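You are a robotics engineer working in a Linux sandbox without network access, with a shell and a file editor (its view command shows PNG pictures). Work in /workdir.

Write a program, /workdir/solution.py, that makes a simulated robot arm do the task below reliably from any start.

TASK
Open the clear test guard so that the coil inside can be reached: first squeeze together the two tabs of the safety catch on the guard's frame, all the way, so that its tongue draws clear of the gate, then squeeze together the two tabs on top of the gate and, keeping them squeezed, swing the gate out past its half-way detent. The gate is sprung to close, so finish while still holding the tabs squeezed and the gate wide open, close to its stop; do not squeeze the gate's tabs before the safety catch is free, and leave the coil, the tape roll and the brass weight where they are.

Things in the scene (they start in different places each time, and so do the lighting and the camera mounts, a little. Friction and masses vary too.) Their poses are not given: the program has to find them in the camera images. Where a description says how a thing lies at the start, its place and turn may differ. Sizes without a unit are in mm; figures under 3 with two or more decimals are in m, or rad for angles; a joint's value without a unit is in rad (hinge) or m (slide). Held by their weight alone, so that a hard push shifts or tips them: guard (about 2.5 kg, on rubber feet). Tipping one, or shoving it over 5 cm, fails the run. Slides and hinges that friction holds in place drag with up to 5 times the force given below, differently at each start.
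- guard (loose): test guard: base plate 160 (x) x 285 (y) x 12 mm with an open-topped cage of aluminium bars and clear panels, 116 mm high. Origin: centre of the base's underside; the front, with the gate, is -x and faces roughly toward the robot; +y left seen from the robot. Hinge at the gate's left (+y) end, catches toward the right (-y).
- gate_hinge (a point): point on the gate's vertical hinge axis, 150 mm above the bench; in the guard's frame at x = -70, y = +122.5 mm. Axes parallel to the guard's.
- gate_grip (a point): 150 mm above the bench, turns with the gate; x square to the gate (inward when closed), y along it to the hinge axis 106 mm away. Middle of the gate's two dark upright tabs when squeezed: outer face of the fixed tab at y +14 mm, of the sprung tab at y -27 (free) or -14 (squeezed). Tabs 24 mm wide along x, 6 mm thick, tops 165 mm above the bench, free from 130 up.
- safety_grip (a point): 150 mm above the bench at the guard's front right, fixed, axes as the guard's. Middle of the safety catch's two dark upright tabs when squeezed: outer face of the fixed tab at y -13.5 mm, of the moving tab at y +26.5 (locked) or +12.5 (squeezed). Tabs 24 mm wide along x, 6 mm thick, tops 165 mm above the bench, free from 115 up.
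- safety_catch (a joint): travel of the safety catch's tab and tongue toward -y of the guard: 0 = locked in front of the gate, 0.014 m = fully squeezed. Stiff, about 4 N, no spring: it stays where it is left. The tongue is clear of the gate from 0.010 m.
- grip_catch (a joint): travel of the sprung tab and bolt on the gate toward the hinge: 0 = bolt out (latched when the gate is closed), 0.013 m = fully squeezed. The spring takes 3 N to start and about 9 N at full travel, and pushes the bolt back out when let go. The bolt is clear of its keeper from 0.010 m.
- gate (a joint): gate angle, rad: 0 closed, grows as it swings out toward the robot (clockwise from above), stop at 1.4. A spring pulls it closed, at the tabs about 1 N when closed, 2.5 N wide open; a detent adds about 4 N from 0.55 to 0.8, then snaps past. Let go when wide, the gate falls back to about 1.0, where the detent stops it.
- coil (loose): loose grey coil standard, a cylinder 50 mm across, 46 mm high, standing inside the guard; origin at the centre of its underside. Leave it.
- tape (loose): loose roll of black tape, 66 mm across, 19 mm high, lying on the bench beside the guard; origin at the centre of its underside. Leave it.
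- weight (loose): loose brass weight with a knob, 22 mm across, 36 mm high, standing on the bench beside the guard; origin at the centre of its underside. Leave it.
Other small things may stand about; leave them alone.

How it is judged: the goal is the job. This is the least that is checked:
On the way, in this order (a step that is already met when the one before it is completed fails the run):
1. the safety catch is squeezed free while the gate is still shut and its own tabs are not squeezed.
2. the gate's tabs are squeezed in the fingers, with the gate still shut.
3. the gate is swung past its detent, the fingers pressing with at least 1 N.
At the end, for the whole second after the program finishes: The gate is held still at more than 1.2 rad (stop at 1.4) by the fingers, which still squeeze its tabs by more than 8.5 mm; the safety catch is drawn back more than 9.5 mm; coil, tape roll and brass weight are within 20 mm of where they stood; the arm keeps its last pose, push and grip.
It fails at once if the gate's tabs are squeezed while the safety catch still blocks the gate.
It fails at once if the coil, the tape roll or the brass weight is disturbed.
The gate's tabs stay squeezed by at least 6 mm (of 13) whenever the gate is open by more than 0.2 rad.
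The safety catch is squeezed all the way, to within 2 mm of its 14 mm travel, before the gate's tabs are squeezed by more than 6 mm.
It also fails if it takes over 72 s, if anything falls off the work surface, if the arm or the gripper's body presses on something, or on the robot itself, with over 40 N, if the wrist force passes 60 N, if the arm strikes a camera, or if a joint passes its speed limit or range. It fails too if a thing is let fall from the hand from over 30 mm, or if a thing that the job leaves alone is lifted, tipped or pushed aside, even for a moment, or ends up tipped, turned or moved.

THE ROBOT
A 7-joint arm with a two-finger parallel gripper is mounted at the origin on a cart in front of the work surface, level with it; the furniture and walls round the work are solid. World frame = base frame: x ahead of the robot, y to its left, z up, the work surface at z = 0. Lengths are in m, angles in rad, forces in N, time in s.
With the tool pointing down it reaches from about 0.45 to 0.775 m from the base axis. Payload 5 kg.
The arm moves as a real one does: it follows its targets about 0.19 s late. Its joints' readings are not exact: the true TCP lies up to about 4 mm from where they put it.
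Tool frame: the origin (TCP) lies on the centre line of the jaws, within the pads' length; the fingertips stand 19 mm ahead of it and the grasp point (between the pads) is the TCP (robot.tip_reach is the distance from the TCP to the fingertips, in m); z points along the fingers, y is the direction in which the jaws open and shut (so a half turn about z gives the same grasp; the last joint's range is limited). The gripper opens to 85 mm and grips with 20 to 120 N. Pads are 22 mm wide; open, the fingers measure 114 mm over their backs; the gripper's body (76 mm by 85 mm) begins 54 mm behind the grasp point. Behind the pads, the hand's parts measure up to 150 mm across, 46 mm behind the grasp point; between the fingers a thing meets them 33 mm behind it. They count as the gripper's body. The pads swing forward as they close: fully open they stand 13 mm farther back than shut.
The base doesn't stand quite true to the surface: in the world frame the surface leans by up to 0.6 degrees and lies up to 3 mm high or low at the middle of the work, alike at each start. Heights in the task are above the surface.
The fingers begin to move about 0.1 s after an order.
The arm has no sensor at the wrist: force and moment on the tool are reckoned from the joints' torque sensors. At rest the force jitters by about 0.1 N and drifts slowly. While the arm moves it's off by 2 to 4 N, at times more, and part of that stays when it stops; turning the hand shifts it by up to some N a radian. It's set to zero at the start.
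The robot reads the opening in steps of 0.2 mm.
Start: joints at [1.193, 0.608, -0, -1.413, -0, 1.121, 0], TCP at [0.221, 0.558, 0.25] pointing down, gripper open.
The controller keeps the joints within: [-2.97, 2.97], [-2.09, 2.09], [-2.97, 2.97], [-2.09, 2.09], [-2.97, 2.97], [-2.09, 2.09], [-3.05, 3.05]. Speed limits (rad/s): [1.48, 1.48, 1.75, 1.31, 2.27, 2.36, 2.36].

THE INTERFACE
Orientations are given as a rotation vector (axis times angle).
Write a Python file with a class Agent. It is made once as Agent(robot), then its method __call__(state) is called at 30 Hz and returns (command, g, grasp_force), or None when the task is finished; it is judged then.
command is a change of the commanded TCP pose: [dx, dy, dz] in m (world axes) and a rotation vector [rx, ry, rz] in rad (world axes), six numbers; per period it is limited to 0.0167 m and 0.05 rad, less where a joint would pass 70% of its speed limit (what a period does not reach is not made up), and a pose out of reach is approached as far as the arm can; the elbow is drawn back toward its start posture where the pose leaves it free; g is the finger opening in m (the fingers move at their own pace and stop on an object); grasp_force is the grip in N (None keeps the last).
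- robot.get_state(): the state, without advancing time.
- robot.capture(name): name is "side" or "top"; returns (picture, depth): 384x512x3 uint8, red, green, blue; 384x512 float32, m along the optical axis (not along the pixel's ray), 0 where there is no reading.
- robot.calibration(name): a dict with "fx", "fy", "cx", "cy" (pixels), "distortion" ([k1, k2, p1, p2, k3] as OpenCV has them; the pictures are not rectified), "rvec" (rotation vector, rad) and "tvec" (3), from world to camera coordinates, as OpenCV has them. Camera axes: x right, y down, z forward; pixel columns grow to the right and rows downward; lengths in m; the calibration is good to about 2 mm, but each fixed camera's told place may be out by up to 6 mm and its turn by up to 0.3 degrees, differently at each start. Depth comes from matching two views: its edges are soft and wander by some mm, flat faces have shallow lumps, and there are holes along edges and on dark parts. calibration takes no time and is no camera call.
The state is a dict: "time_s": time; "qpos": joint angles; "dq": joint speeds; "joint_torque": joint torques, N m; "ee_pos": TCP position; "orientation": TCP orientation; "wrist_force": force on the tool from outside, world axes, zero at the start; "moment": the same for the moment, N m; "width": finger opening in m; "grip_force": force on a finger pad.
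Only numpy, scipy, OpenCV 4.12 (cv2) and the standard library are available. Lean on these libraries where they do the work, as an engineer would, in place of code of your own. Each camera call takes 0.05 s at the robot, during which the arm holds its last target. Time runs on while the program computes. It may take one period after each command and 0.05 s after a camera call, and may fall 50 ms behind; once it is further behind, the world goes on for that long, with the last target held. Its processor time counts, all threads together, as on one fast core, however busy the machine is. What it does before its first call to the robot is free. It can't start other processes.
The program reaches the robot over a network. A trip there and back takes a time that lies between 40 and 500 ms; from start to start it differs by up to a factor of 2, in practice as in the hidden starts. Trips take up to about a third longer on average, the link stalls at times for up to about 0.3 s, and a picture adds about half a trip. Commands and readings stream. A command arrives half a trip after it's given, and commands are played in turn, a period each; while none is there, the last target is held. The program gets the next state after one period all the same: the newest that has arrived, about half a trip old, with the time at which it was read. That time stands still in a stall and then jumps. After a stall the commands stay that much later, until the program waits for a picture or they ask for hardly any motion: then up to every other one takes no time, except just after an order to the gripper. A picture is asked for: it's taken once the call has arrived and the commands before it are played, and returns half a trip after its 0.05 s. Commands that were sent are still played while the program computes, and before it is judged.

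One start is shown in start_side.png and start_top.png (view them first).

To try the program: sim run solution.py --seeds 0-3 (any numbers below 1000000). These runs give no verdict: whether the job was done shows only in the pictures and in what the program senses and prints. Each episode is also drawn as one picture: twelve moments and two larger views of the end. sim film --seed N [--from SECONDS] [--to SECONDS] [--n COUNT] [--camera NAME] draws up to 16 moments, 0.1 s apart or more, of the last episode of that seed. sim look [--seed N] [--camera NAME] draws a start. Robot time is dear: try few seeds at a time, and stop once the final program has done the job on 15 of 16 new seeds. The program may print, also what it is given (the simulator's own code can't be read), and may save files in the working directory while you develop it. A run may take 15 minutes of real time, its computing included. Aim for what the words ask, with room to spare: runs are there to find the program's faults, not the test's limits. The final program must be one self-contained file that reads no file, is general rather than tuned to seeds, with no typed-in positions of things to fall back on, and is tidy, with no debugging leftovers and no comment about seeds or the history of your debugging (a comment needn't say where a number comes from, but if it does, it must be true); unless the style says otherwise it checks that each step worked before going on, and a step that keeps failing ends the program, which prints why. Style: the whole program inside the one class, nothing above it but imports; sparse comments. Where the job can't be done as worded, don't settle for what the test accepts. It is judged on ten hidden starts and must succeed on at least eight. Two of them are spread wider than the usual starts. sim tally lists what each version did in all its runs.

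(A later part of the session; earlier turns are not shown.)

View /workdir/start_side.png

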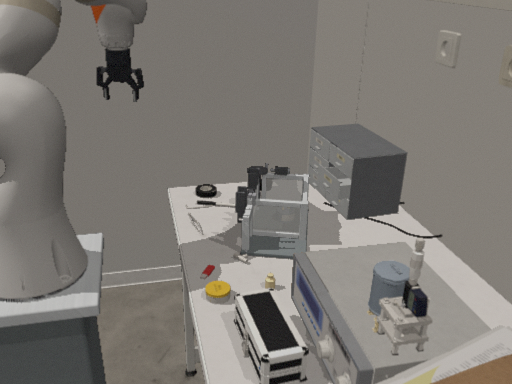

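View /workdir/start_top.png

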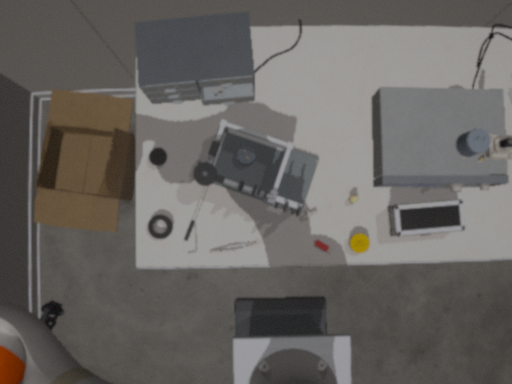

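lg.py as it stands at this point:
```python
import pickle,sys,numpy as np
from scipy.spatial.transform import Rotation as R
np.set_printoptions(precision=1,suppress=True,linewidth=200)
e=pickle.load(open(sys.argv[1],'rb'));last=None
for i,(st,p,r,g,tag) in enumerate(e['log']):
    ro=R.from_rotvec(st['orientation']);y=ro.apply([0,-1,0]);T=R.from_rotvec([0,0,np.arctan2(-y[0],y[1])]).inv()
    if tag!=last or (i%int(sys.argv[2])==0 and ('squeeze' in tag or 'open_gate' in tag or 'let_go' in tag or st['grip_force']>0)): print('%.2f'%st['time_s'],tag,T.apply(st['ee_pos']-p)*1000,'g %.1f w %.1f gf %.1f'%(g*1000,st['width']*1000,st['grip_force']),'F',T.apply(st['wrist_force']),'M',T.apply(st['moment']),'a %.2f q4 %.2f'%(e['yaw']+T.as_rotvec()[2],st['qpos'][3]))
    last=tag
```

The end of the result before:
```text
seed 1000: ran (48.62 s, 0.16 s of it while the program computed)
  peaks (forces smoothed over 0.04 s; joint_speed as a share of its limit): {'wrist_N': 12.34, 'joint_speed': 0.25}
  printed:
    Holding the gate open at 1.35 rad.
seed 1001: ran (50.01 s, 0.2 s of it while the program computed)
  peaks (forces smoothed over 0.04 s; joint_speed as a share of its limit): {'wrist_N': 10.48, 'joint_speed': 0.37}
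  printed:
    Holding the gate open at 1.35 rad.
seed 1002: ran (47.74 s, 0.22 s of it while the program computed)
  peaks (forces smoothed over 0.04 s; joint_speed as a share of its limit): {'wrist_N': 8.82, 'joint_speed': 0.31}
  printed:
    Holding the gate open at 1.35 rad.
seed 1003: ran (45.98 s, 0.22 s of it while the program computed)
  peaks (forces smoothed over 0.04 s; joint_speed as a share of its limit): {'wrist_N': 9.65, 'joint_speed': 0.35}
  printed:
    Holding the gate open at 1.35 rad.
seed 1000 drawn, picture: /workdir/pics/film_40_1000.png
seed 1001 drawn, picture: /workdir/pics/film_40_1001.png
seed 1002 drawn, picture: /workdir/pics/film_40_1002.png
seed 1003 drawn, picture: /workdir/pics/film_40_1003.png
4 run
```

```bash
cd /workdir; sim run solution.py --seeds 1004-1009 | grep -v -E 'drawn|printed'; sim run solution.py --seeds 1010-1015 | grep -v -E 'drawn|printed'; cat > mont.py <<'E'
import glob,cv2,numpy as np
T=[]
for s in range(1000,1016):
    im=cv2.imread(glob.glob('pics/film_*_%d.png'%s)[0])
    a=im[675+60:675+330,130:450];b=im[675+120:675+390,600+170:600+450]
    t=np.hstack([a,b]).copy();cv2.putText(t,str(s),(5,20),0,.7,(0,255,255),2);T.append(cv2.resize(t,None,fx=1.5,fy=1.5,interpolation=cv2.INTER_CUBIC))
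for k in(0,1): cv2.imwrite('end%d.png'%k,np.vstack([np.hstack(T[i:i+2]) for i in range(8*k,8*k+8,2)]))
E
python3 mont.py
```

View /workdir/end0.png

View /workdir/end1.png

```text
seed 1004: ran (51.41 s, 0.21 s of it while the program computed)
  peaks (forces smoothed over 0.04 s; joint_speed as a share of its limit): {'wrist_N': 8.45, 'joint_speed': 0.35}
    Holding the gate open at 1.35 rad.
seed 1005: ran (46.18 s, 0.19 s of it while the program computed)
  peaks (forces smoothed over 0.04 s; joint_speed as a share of its limit): {'wrist_N': 9.25, 'joint_speed': 0.32}
    Holding the gate open at 1.35 rad.
seed 1006: ran (46.42 s, 0.2 s of it while the program computed)
  peaks (forces smoothed over 0.04 s; joint_speed as a share of its limit): {'wrist_N': 13.42, 'joint_speed': 0.34}
    Holding the gate open at 1.35 rad.
seed 1007: ran (49.71 s, 0.2 s of it while the program computed)
  peaks (forces smoothed over 0.04 s; joint_speed as a share of its limit): {'wrist_N': 11.37, 'joint_speed': 0.34}
    Holding the gate open at 1.35 rad.
seed 1008: ran (47.38 s, 0.19 s of it while the program computed)
  peaks (forces smoothed over 0.04 s; joint_speed as a share of its limit): {'wrist_N': 11.31, 'joint_speed': 0.34}
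    Holding the gate open at 1.35 rad.
seed 1009: ran (50.49 s, 0.2 s of it while the program computed)
  peaks (forces smoothed over 0.04 s; joint_speed as a share of its limit): {'wrist_N': 9.3, 'joint_speed': 0.32}
    Holding the gate open at 1.35 rad.
6 run
seed 1010: ran (53.12 s, 0.18 s of it while the program computed)
  peaks (forces smoothed over 0.04 s; joint_speed as a share of its limit): {'wrist_N': 12.41, 'joint_speed': 0.35}
    Holding the gate open at 1.35 rad.
seed 1011: ran (51.08 s, 0.2 s of it while the program computed)
  peaks (forces smoothed over 0.04 s; joint_speed as a share of its limit): {'wrist_N': 17.1, 'joint_speed': 0.25}
    Holding the gate open at 1.35 rad.
seed 1012: ran (45.58 s, 0.21 s of it while the program computed)
  peaks (forces smoothed over 0.04 s; joint_speed as a share of its limit): {'wrist_N': 12.67, 'joint_speed': 0.33}
    Holding the gate open at 1.35 rad.
seed 1013: ran (47.6 s, 0.21 s of it while the program computed)
  peaks (forces smoothed over 0.04 s; joint_speed as a share of its limit): {'wrist_N': 9.96, 'joint_speed': 0.36}
    Holding the gate open at 1.35 rad.
seed 1014: ran (53.43 s, 0.23 s of it while the program computed)
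  peaks (forces smoothed over 0.04 s; joint_speed as a share of its limit): {'wrist_N': 11.53, 'joint_speed': 0.36}
    Holding the gate open at 1.35 rad.
seed 1015: ran (48.35 s, 0.21 s of it while the program computed)
  peaks (forces smoothed over 0.04 s; joint_speed as a share of its limit): {'wrist_N': 14.12, 'joint_speed': 0.34}
    Holding the gate open at 1.35 rad.
6 run
```

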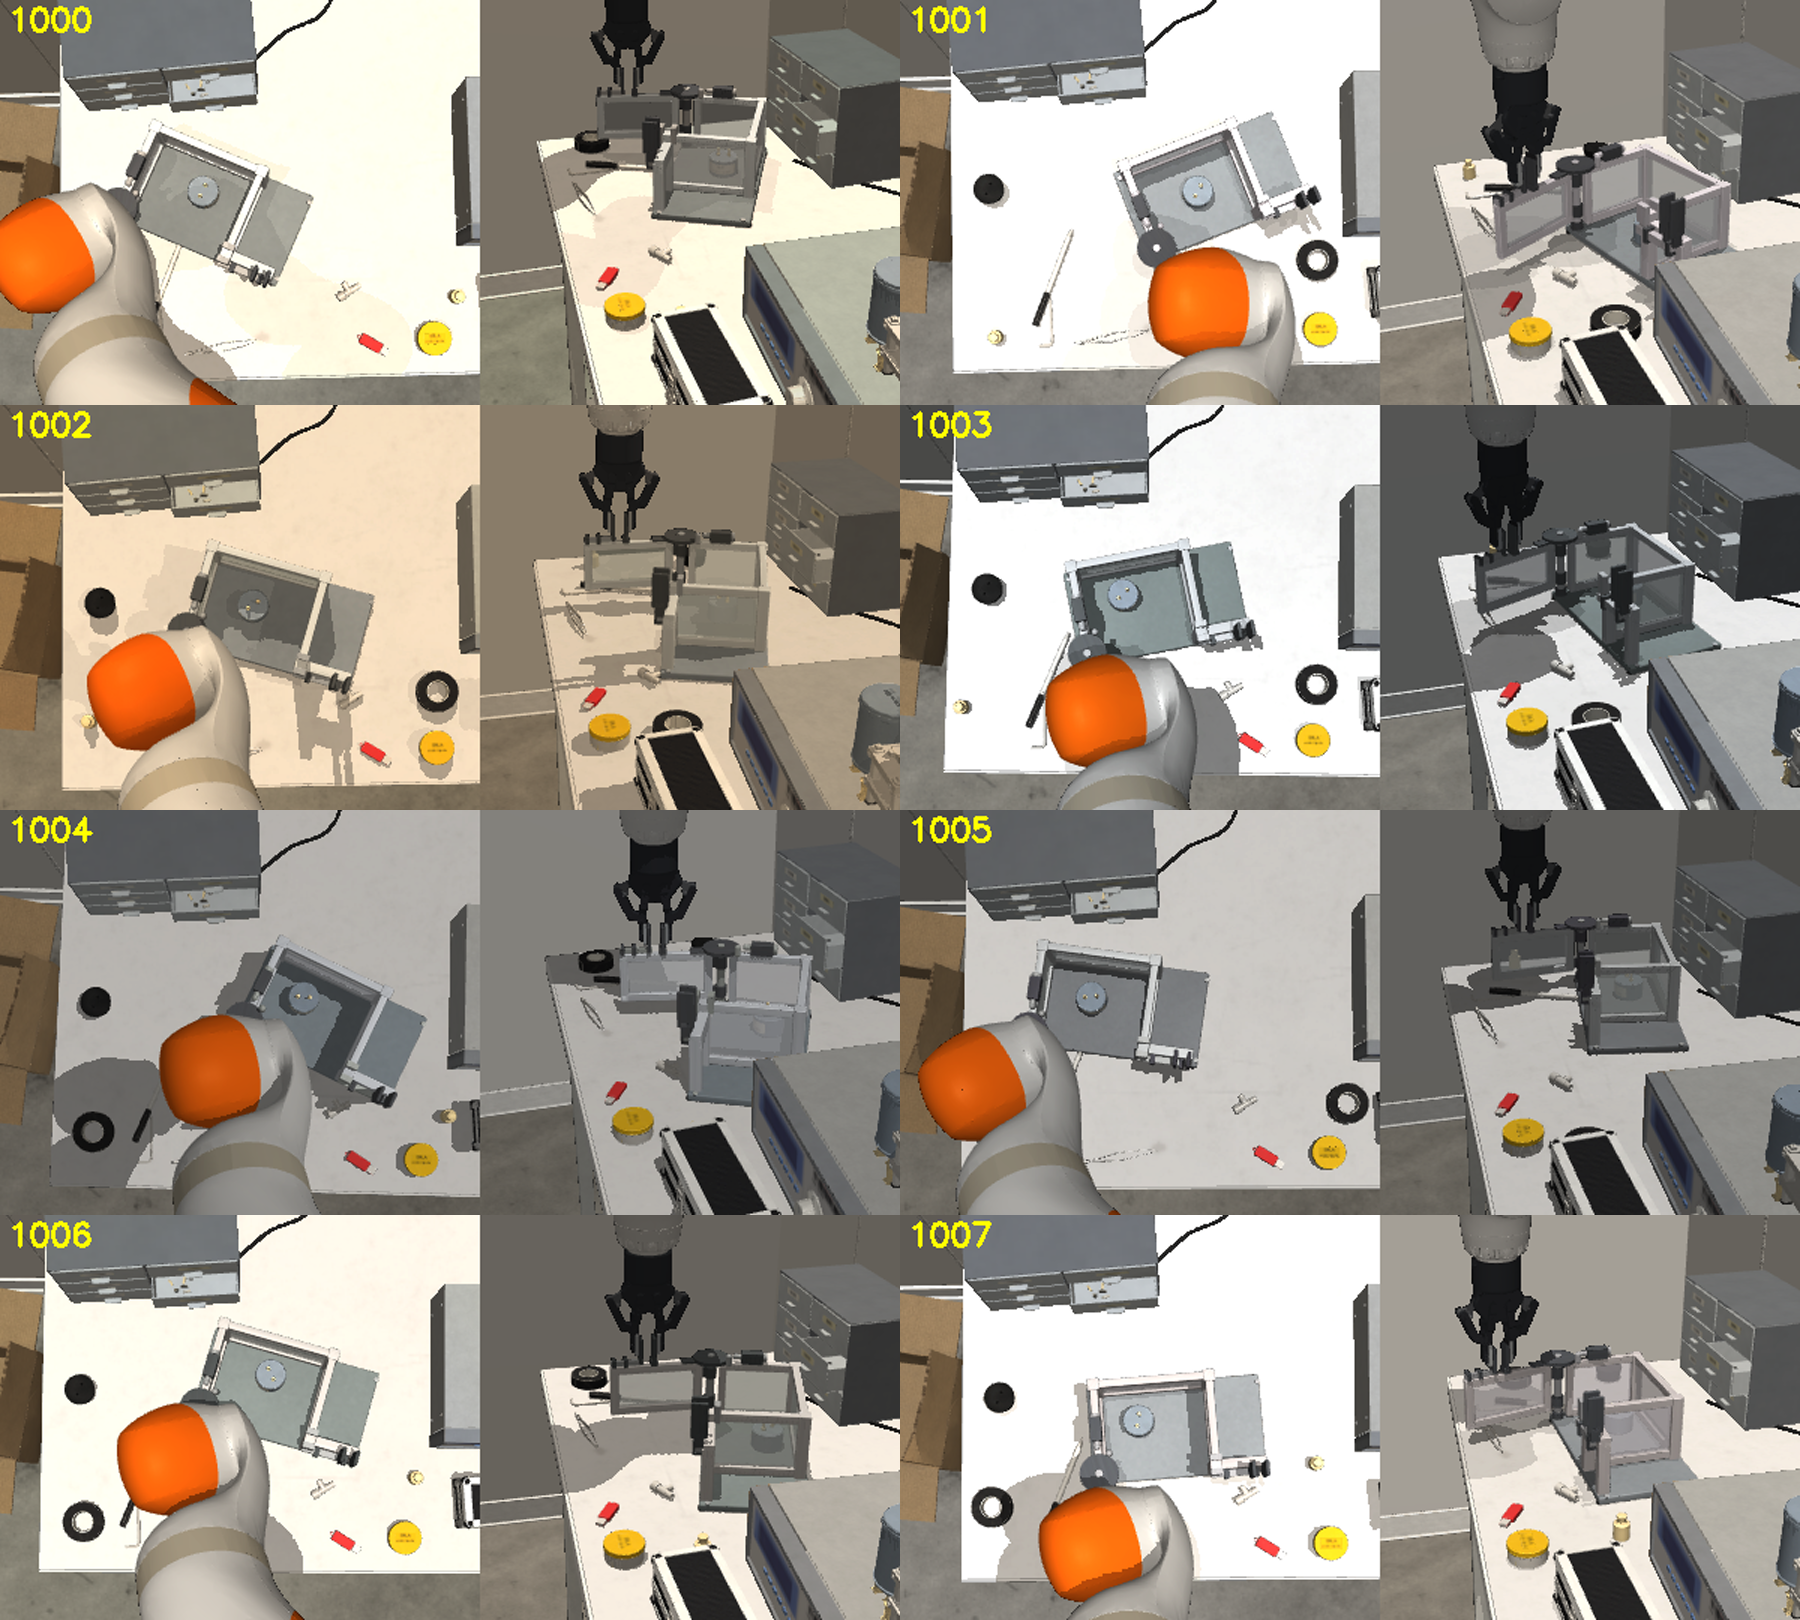

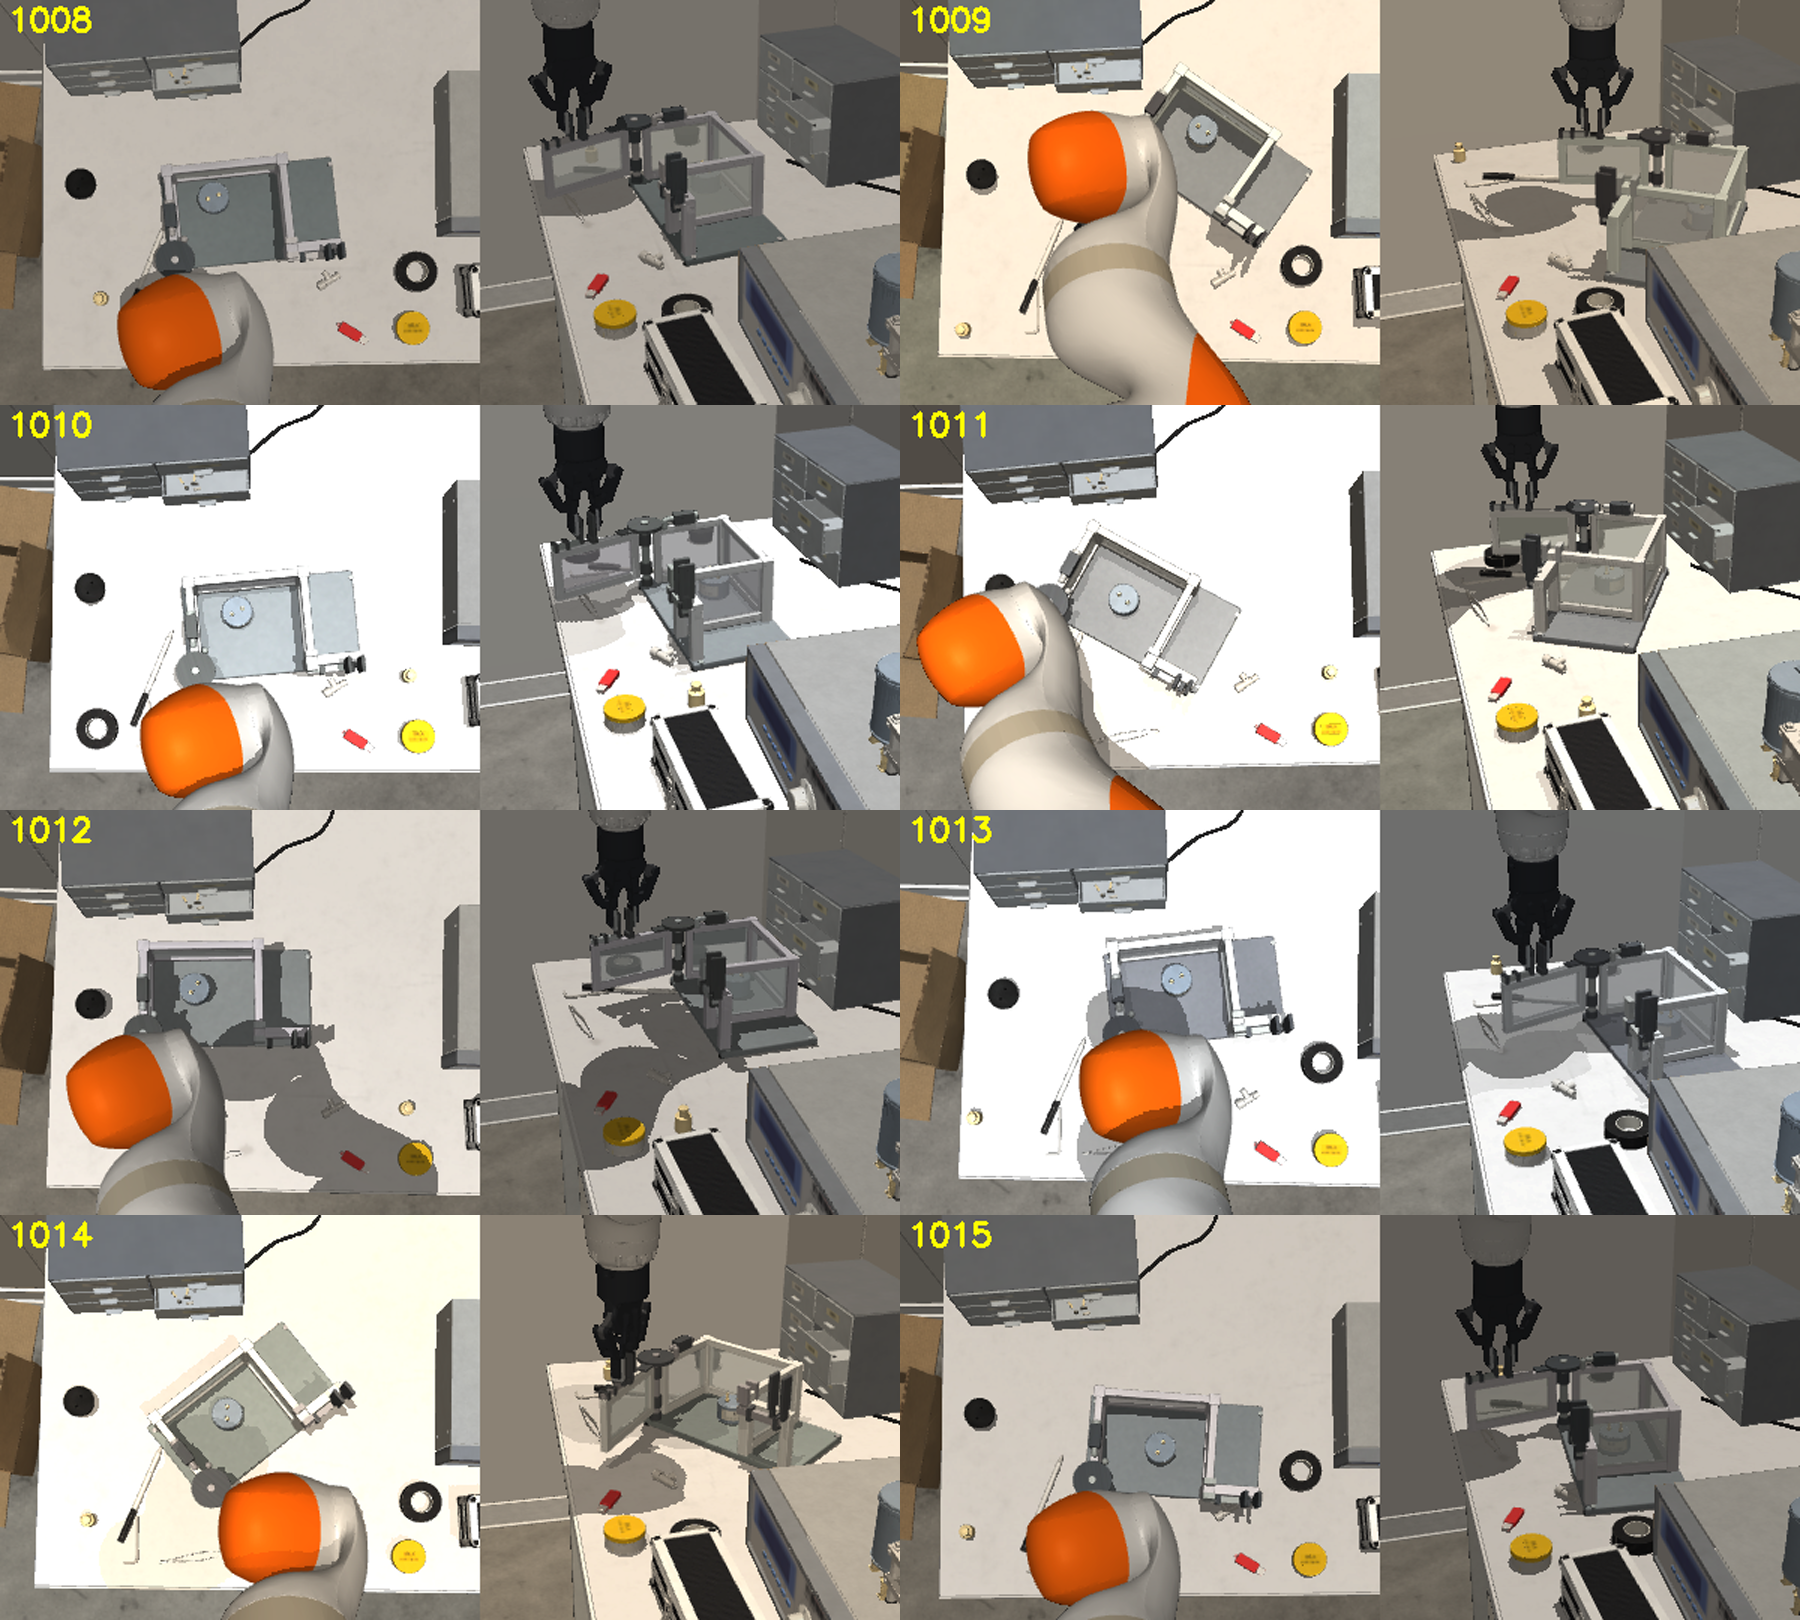

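```bash
cd /workdir; sim film --seed 1011 --from 0 --to 52 --n 12 --camera side; python3 - <<'E'
import glob,cv2,numpy as np
T=[]
for s in range(1000,1016):
    im=cv2.imread(sorted(glob.glob('pics/film_4[0-2]_%d.png'%s))[0]).astype(int)
    a,b=im[70:200,90:220],im[450+70:450+200,900+90:900+220]
    t=np.dstack([a.mean(2),a.mean(2),b.mean(2)]).astype('u1');t=cv2.resize(t,None,fx=3.4,fy=3.4,interpolation=cv2.INTER_CUBIC);cv2.putText(t,str(s),(5,20),0,.7,(0,255,255),2);T.append(t)
cv2.imwrite('m.png',np.vstack([np.hstack(T[i:i+4]) for i in range(0,16,4)]))
E
sim tally | tail -15; ls -t pics | head -2
```

View /workdir/m.png

```text
picture: /workdir/pics/part_0_1011.png
version 1, probe.py: 8 runs, on seeds 0-7; peak wrist force 0 N, highest fall 0 mm, largest shift of a thing to be left alone 0 mm
version 2, e1.py: 2 runs, on seeds 0-1; peak wrist force 11 N, highest fall 0 mm, largest shift of a thing to be left alone 0 mm
version 3, probe.py: 16 runs, on seeds 8-23; peak wrist force 0 N, highest fall 0 mm, largest shift of a thing to be left alone 0 mm
version 4, dev.py: 2 runs, on seeds 0-1; peak wrist force 12 N, highest fall 0 mm, largest shift of a thing to be left alone 0 mm
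version 5, dev.py: 4 runs, on seeds 8-11; peak wrist force 14 N, highest fall 0 mm, largest shift of a thing to be left alone 1 mm
version 6, devA.py: 2 runs, on seeds 8,11; peak wrist force 11 N, highest fall 0 mm, largest shift of a thing to be left alone 0 mm
version 7, devB.py: 1 runs, on seeds 9; peak wrist force 11 N, highest fall 0 mm, largest shift of a thing to be left alone 0 mm
version 8, devA.py: 1 runs, on seeds 11; peak wrist force 11 N, highest fall 0 mm, largest shift of a thing to be left alone 0 mm
version 9, solution.py as it stands: 16 runs, on seeds 1000-1015; peak wrist force 17 N, highest fall 0 mm, largest shift of a thing to be left alone 1 mm
part_0_1011.png
film_52_1015.png
Traceback (most recent call last):
  File "<stdin>", line 4, in <module>
IndexError: list index out of range
```

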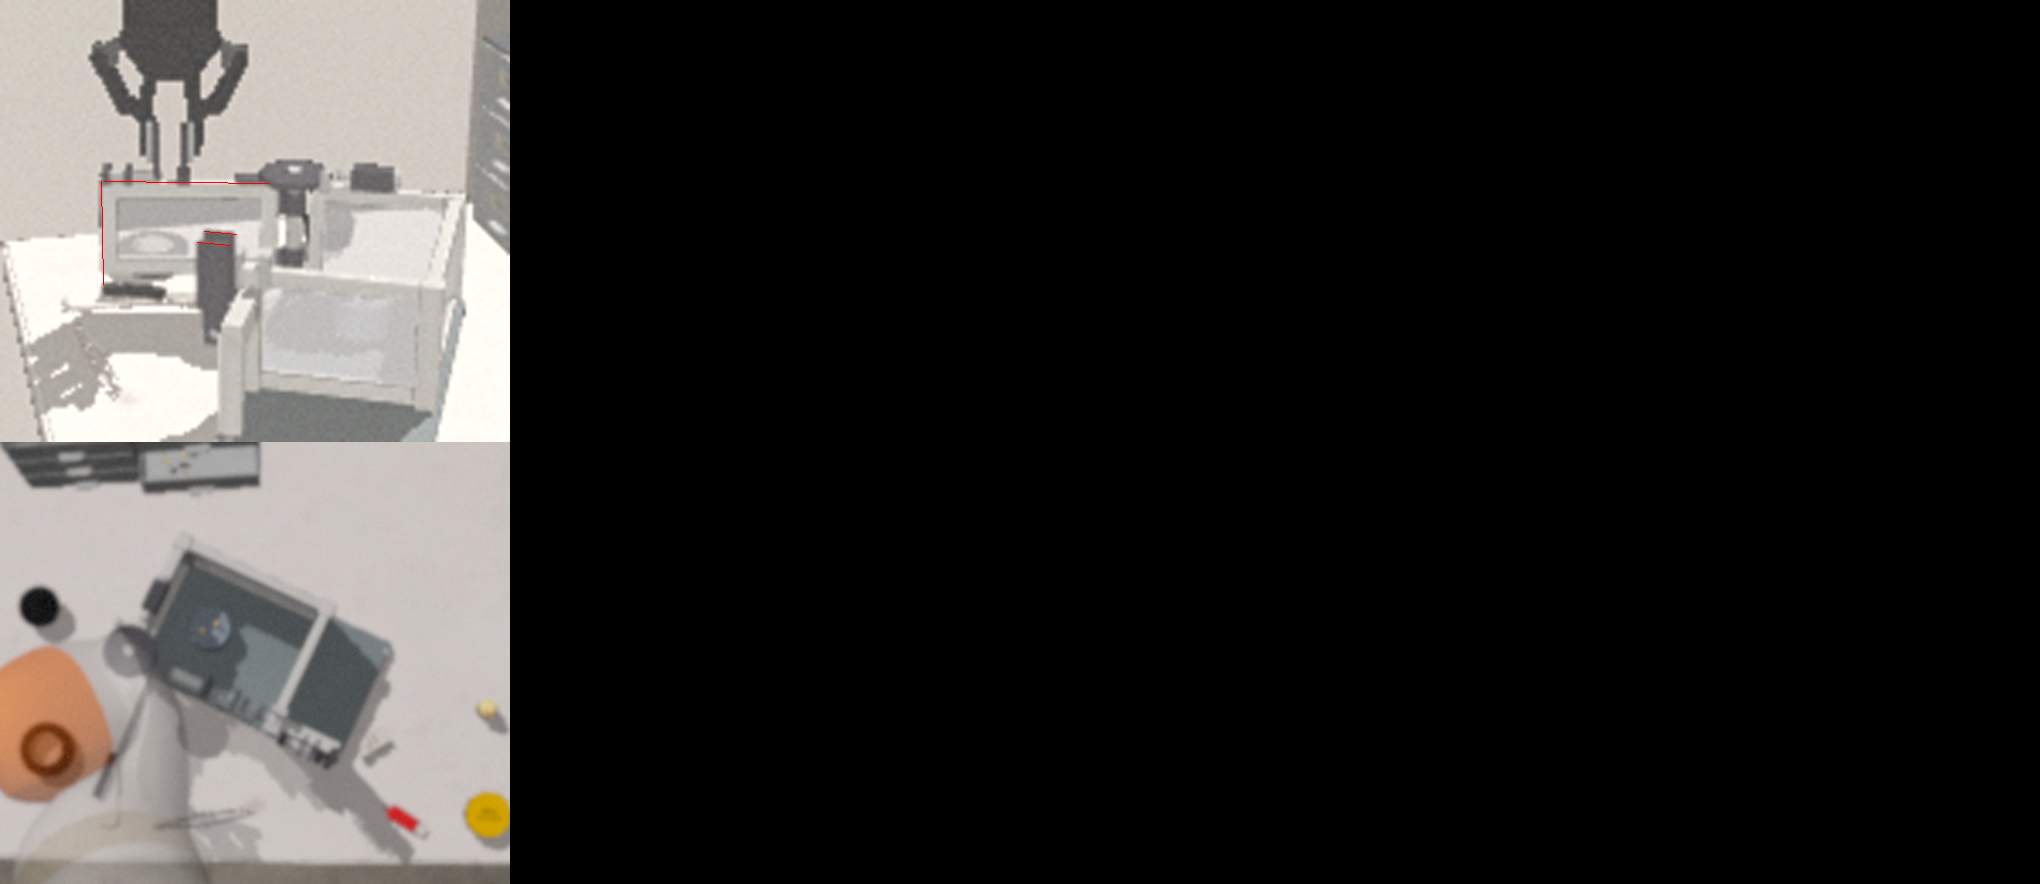

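```bash
cd /workdir; cat solution.py wrap.txt > dev.py; sim run dev.py --seeds 1011-1011; python3 chk.py 1; python3 lg.py $(ls data/r_* | tail -1) 8 | grep -E 'open_gate|feel/(wait|move)'; python3 - <<'E'
import pickle,glob,numpy as np
for f in sorted(glob.glob('data/r_*'))[2:]:
    F=np.array([l[0]['wrist_force'] for l in pickle.load(open(f,'rb'))['log'] if 'swing' in l[4]]);print(np.linalg.norm(F-F[0],axis=1).max().round(1),end=' ')
E
```

```text
seed 1011: ran (52.1 s, 0.2 s of it while the program computed)
  peaks (forces smoothed over 0.04 s; joint_speed as a share of its limit): {'wrist_N': 17.1, 'joint_speed': 0.25}
  printed:
    align [-2.2 -0.3  1. ] 0.4; align [-0.1 -0.  -0.1] 0.4; [-1.070e-02  1.000e-04  9.999e-01] guard [0.6097 0.1157 0.    ] -0.533
    align [-1.8  7.7] 0.57; align [3.4 0.2] 0.43; corr [-4.6 -2.2 -7.7]
    corr [ 0.8 -2.8  1.1]
    lean 0.0
    corr [-0.   0.3 -0. ]
    Holding the gate open at 1.35 rad.
    data/r_1799223291805.pkl
seed 1011 drawn, picture: /workdir/pics/film_53_1011.png
1 run
91805.pkl T 49 shift mm [0. 0.] widths [24.1 26.9 26.7] feel [11.  12.6] sq [ 5.2 10.4] swing [5.1 2.3] end [ 0.2 -0.5 -1.1] q4 -1.90 q7 2.36
9.43 reach_safety/feel/wait [-0.  -0.   0.1] g 70.0 w 84.9 gf 0.0 F [0.5 0.5 0.3] M [ 0.   0.  -0.1] a -0.00 q4 -1.89
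19.07 reach_safety/feel/wait [-0. -0.  0.] g 42.4 w 44.5 gf 0.5 F [ 0.5 -0.5  1.3] M [-0.2  0.1 -0.1] a -0.00 q4 -1.89
19.18 reach_safety/feel/move [-0.  -0.1 -0. ] g 45.4 w 44.1 gf 1.0 F [ 0.6 -1.5  2.6] M [-0.5  0.1 -0.1] a 0.00 q4 -1.89
19.32 reach_safety/feel/move [-0.2  0.4 -0.2] g 45.4 w 43.9 gf 2.4 F [ 0.5 -4.   5.2] M [-1.1  0.1 -0.1] a 0.00 q4 -1.89
19.59 reach_safety/feel/move [-0.8  2.  -1. ] g 45.4 w 43.0 gf 5.2 F [-0.1 -9.7 10.5] M [-2.3  0.2 -0.1] a 0.00 q4 -1.89
19.71 reach_safety/feel/wait [-0.9  2.1 -1.1] g 45.4 w 42.6 gf 6.0 F [ -0.2 -11.   12.6] M [-2.6  0.3 -0.1] a 0.00 q4 -1.89
19.71 reach_safety/feel/wait [-0.9  2.1 -1.1] g 45.4 w 42.6 gf 6.0 F [ -0.2 -11.   12.6] M [-2.6  0.3 -0.1] a 0.00 q4 -1.89
30.79 reach_gate/feel/wait [-0.  -0.   0.1] g 50.0 w 60.0 gf 0.0 F [ 0.4 -0.4  0.8] M [0.  0.1 0. ] a -0.00 q4 -1.60
34.32 reach_gate/feel/wait [ 0. -0. -0.] g 39.6 w 41.7 gf 0.2 F [ 0.2 -0.   1. ] M [0.1 0.1 0.1] a -0.00 q4 -1.60
34.48 reach_gate/feel/move [0.  0.1 0. ] g 42.6 w 41.1 gf 1.8 F [-0.   2.2  1.4] M [0.5 0.2 0.1] a -0.00 q4 -1.60
34.52 reach_gate/feel/move [0.  0.2 0.1] g 42.6 w 41.1 gf 4.1 F [-0.2  2.3  1.7] M [0.5 0.2 0.1] a -0.00 q4 -1.60
34.77 reach_gate/feel/move [0.  0.2 0.2] g 42.6 w 40.2 gf 5.9 F [-0.5  5.1  1.8] M [1.  0.2 0.2] a -0.00 q4 -1.60
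34.77 reach_gate/feel/wait [0.  0.2 0.2] g 42.6 w 40.2 gf 5.9 F [-0.5  5.1  1.8] M [1.  0.2 0.2] a -0.00 q4 -1.60
35.06 reach_gate/feel/wait [0.  0.3 0.2] g 42.6 w 39.8 gf 7.0 F [-0.4  6.7  1.9] M [1.4 0.3 0.2] a -0.00 q4 -1.60
40.31 open_gate/swing [-0.  0.  0.] g 18.0 w 26.9 gf 39.5 F [0.1 0.6 0.4] M [-0.4 -0.   0.3] a -0.00 q4 -1.59
40.38 open_gate/swing [0. 0. 0.] g 18.0 w 26.9 gf 39.5 F [0.2 0.7 0.3] M [-0.4 -0.   0.3] a -0.00 q4 -1.59
40.62 open_gate/swing [0.9 0.  0. ] g 18.0 w 26.9 gf 39.4 F [0.3 0.4 0.1] M [-0.4 -0.   0.3] a -0.00 q4 -1.59
40.90 open_gate/swing [ 2.7 -0.   0. ] g 18.0 w 26.9 gf 39.3 F [ 0.5  0.6 -0.2] M [-0.4 -0.1  0.3] a 0.00 q4 -1.59
41.14 open_gate/swing [ 5.1 -0.1  0.1] g 18.0 w 26.9 gf 39.3 F [ 0.9  1.4 -0.3] M [-0.3 -0.1  0.2] a 0.00 q4 -1.59
41.45 open_gate/swing [ 7.2 -0.2  0.1] g 18.0 w 26.9 gf 39.3 F [ 1.9  1.2 -0.8] M [-0.3 -0.1  0.2] a 0.02 q4 -1.59
41.70 open_gate/swing [ 9.5 -0.4  0.1] g 18.0 w 26.9 gf 39.2 F [ 2.   1.3 -0.5] M [-0.3 -0.1  0.1] a 0.04 q4 -1.59
41.97 open_gate/swing [11.6 -0.6  0.1] g 18.0 w 26.9 gf 39.2 F [1.8 1.4 0.5] M [-0.3  0.   0.1] a 0.07 q4 -1.60
42.26 open_gate/swing [13.1 -0.8  0.1] g 18.0 w 26.9 gf 39.2 F [1.5 1.7 0.5] M [-0.3  0.   0.1] a 0.11 q4 -1.61
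42.52 open_gate/swing [14.7 -1.   0.1] g 18.0 w 26.9 gf 39.2 F [1.7 0.6 1.4] M [-0.3  0.1  0.3] a 0.16 q4 -1.62
42.76 open_gate/swing [16.9 -1.3  0.1] g 18.0 w 26.9 gf 39.2 F [1.4 0.7 0.3] M [-0.3 -0.1  0.3] a 0.21 q4 -1.63
43.02 open_gate/swing [18.2 -1.6  0.1] g 18.0 w 26.9 gf 39.2 F [ 0.9 -0.  -0.2] M [-0.3 -0.2  0.4] a 0.27 q4 -1.64
43.32 open_gate/swing [18.6 -1.6  0.1] g 18.0 w 26.9 gf 39.2 F [ 1.9 -0.  -0.3] M [-0.3 -0.2  0.4] a 0.34 q4 -1.65
43.52 open_gate/swing [22.  -2.3  0.1] g 18.0 w 26.9 gf 39.3 F [ 2.5 -0.   0. ] M [-0.3 -0.1  0.4] a 0.38 q4 -1.65
43.86 open_gate/swing [21.5 -2.2  0.1] g 18.0 w 26.9 gf 39.2 F [2.6 2.3 0.9] M [-0.2 -0.   0. ] a 0.47 q4 -1.66
44.10 open_gate/swing [22.5 -2.4  0.1] g 18.0 w 26.9 gf 39.2 F [2.2 2.3 0.4] M [-0.2 -0.1  0. ] a 0.53 q4 -1.66
44.37 open_gate/swing [22.5 -2.4  0.1] g 18.0 w 26.7 gf 39.4 F [4.1 1.8 0.2] M [-0.2 -0.5  0.2] a 0.61 q4 -1.67
44.64 open_gate/swing [22.  -2.3  0.1] g 18.0 w 26.7 gf 39.2 F [1.7 1.5 1.5] M [-0.3 -0.3  0.2] a 0.69 q4 -1.66
44.92 open_gate/swing [21.1 -2.1  0. ] g 18.0 w 26.7 gf 39.2 F [ 1.6 -0.9  0.6] M [-0.4 -0.1  0.5] a 0.77 q4 -1.66
45.17 open_gate/swing [20.4 -2.   0. ] g 18.0 w 26.7 gf 39.2 F [ 2.  -0.8  1.3] M [-0.4  0.1  0.3] a 0.85 q4 -1.66
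45.42 open_gate/swing [19.8 -1.9  0. ] g 18.0 w 26.7 gf 39.3 F [ 1.6  0.8 -0. ] M [-0.4  0.2  0. ] a 0.92 q4 -1.65
45.71 open_gate/swing [17.7 -1.5  0. ] g 18.0 w 26.7 gf 39.6 F [0.1 1.7 1.6] M [-0.3  0.3  0.1] a 0.99 q4 -1.64
45.92 open_gate/swing [17.6 -1.5 -0. ] g 18.0 w 26.7 gf 39.6 F [0.5 0.6 1.2] M [-0.3  0.1  0.3] a 1.05 q4 -1.63
46.23 open_gate/swing [14.6 -1.  -0. ] g 18.0 w 26.7 gf 39.5 F [ 0.9  0.4 -0.4] M [-0.3 -0.1  0.3] a 1.12 q4 -1.62
46.47 open_gate/swing [12.9 -0.8 -0. ] g 18.0 w 26.7 gf 39.4 F [ 1.5 -0.2  0.4] M [-0.2  0.1  0.4] a 1.17 q4 -1.61
46.79 open_gate/swing [ 9.5 -0.4 -0. ] g 18.0 w 26.7 gf 39.3 F [ 2.   0.7 -0.4] M [-0.2 -0.   0.3] a 1.23 q4 -1.59
47.05 open_gate/swing [ 7.2 -0.3 -0. ] g 18.0 w 26.7 gf 39.2 F [ 1.1  0.3 -0.5] M [-0.4  0.   0.3] a 1.27 q4 -1.59
47.32 open_gate/swing [ 4.8 -0.1 -0. ] g 18.0 w 26.7 gf 39.3 F [ 0.3  0.2 -0.8] M [-0.4  0.   0.3] a 1.30 q4 -1.58
47.53 open_gate/swing [ 2.7 -0.  -0. ] g 18.0 w 26.7 gf 39.4 F [ 0.2  1.  -1. ] M [-0.3 -0.   0.3] a 1.32 q4 -1.57
47.83 open_gate/swing [ 0.8 -0.  -0. ] g 18.0 w 26.7 gf 39.4 F [ 0.2  0.7 -1. ] M [-0.2  0.1  0.4] a 1.34 q4 -1.57
48.11 open_gate/swing [0. 0. 0.] g 18.0 w 26.7 gf 39.4 F [ 0.4  0.3 -0.7] M [-0.2  0.1  0.4] a 1.35 q4 -1.57
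48.37 open_gate/swing [-0.  0. -0.] g 18.0 w 26.7 gf 39.5 F [ 0.3  0.4 -0.9] M [-0.1  0.2  0.5] a 1.35 q4 -1.57
48.48 open_gate/wait [-0.  0. -0.] g 18.0 w 26.7 gf 39.5 F [ 0.4  0.5 -1. ] M [-0.1  0.2  0.5] a 1.35 q4 -1.57
48.66 open_gate/wait [-0.  0. -0.] g 18.0 w 26.7 gf 39.5 F [ 0.4  0.5 -1. ] M [-0.1  0.2  0.5] a 1.35 q4 -1.57
48.87 open_gate/wait [-0.  0. -0.] g 18.0 w 26.7 gf 39.5 F [ 0.3  0.5 -1. ] M [-0.2  0.2  0.5] a 1.35 q4 -1.57
49.18 open_gate/wait [-0.1  0.  -0. ] g 18.0 w 26.7 gf 39.5 F [ 0.3  0.3 -1. ] M [-0.2  0.2  0.5] a 1.35 q4 -1.57
8.5 13.4 14.1 11.1 7.4 13.9 6.8 13.1 5.2
```

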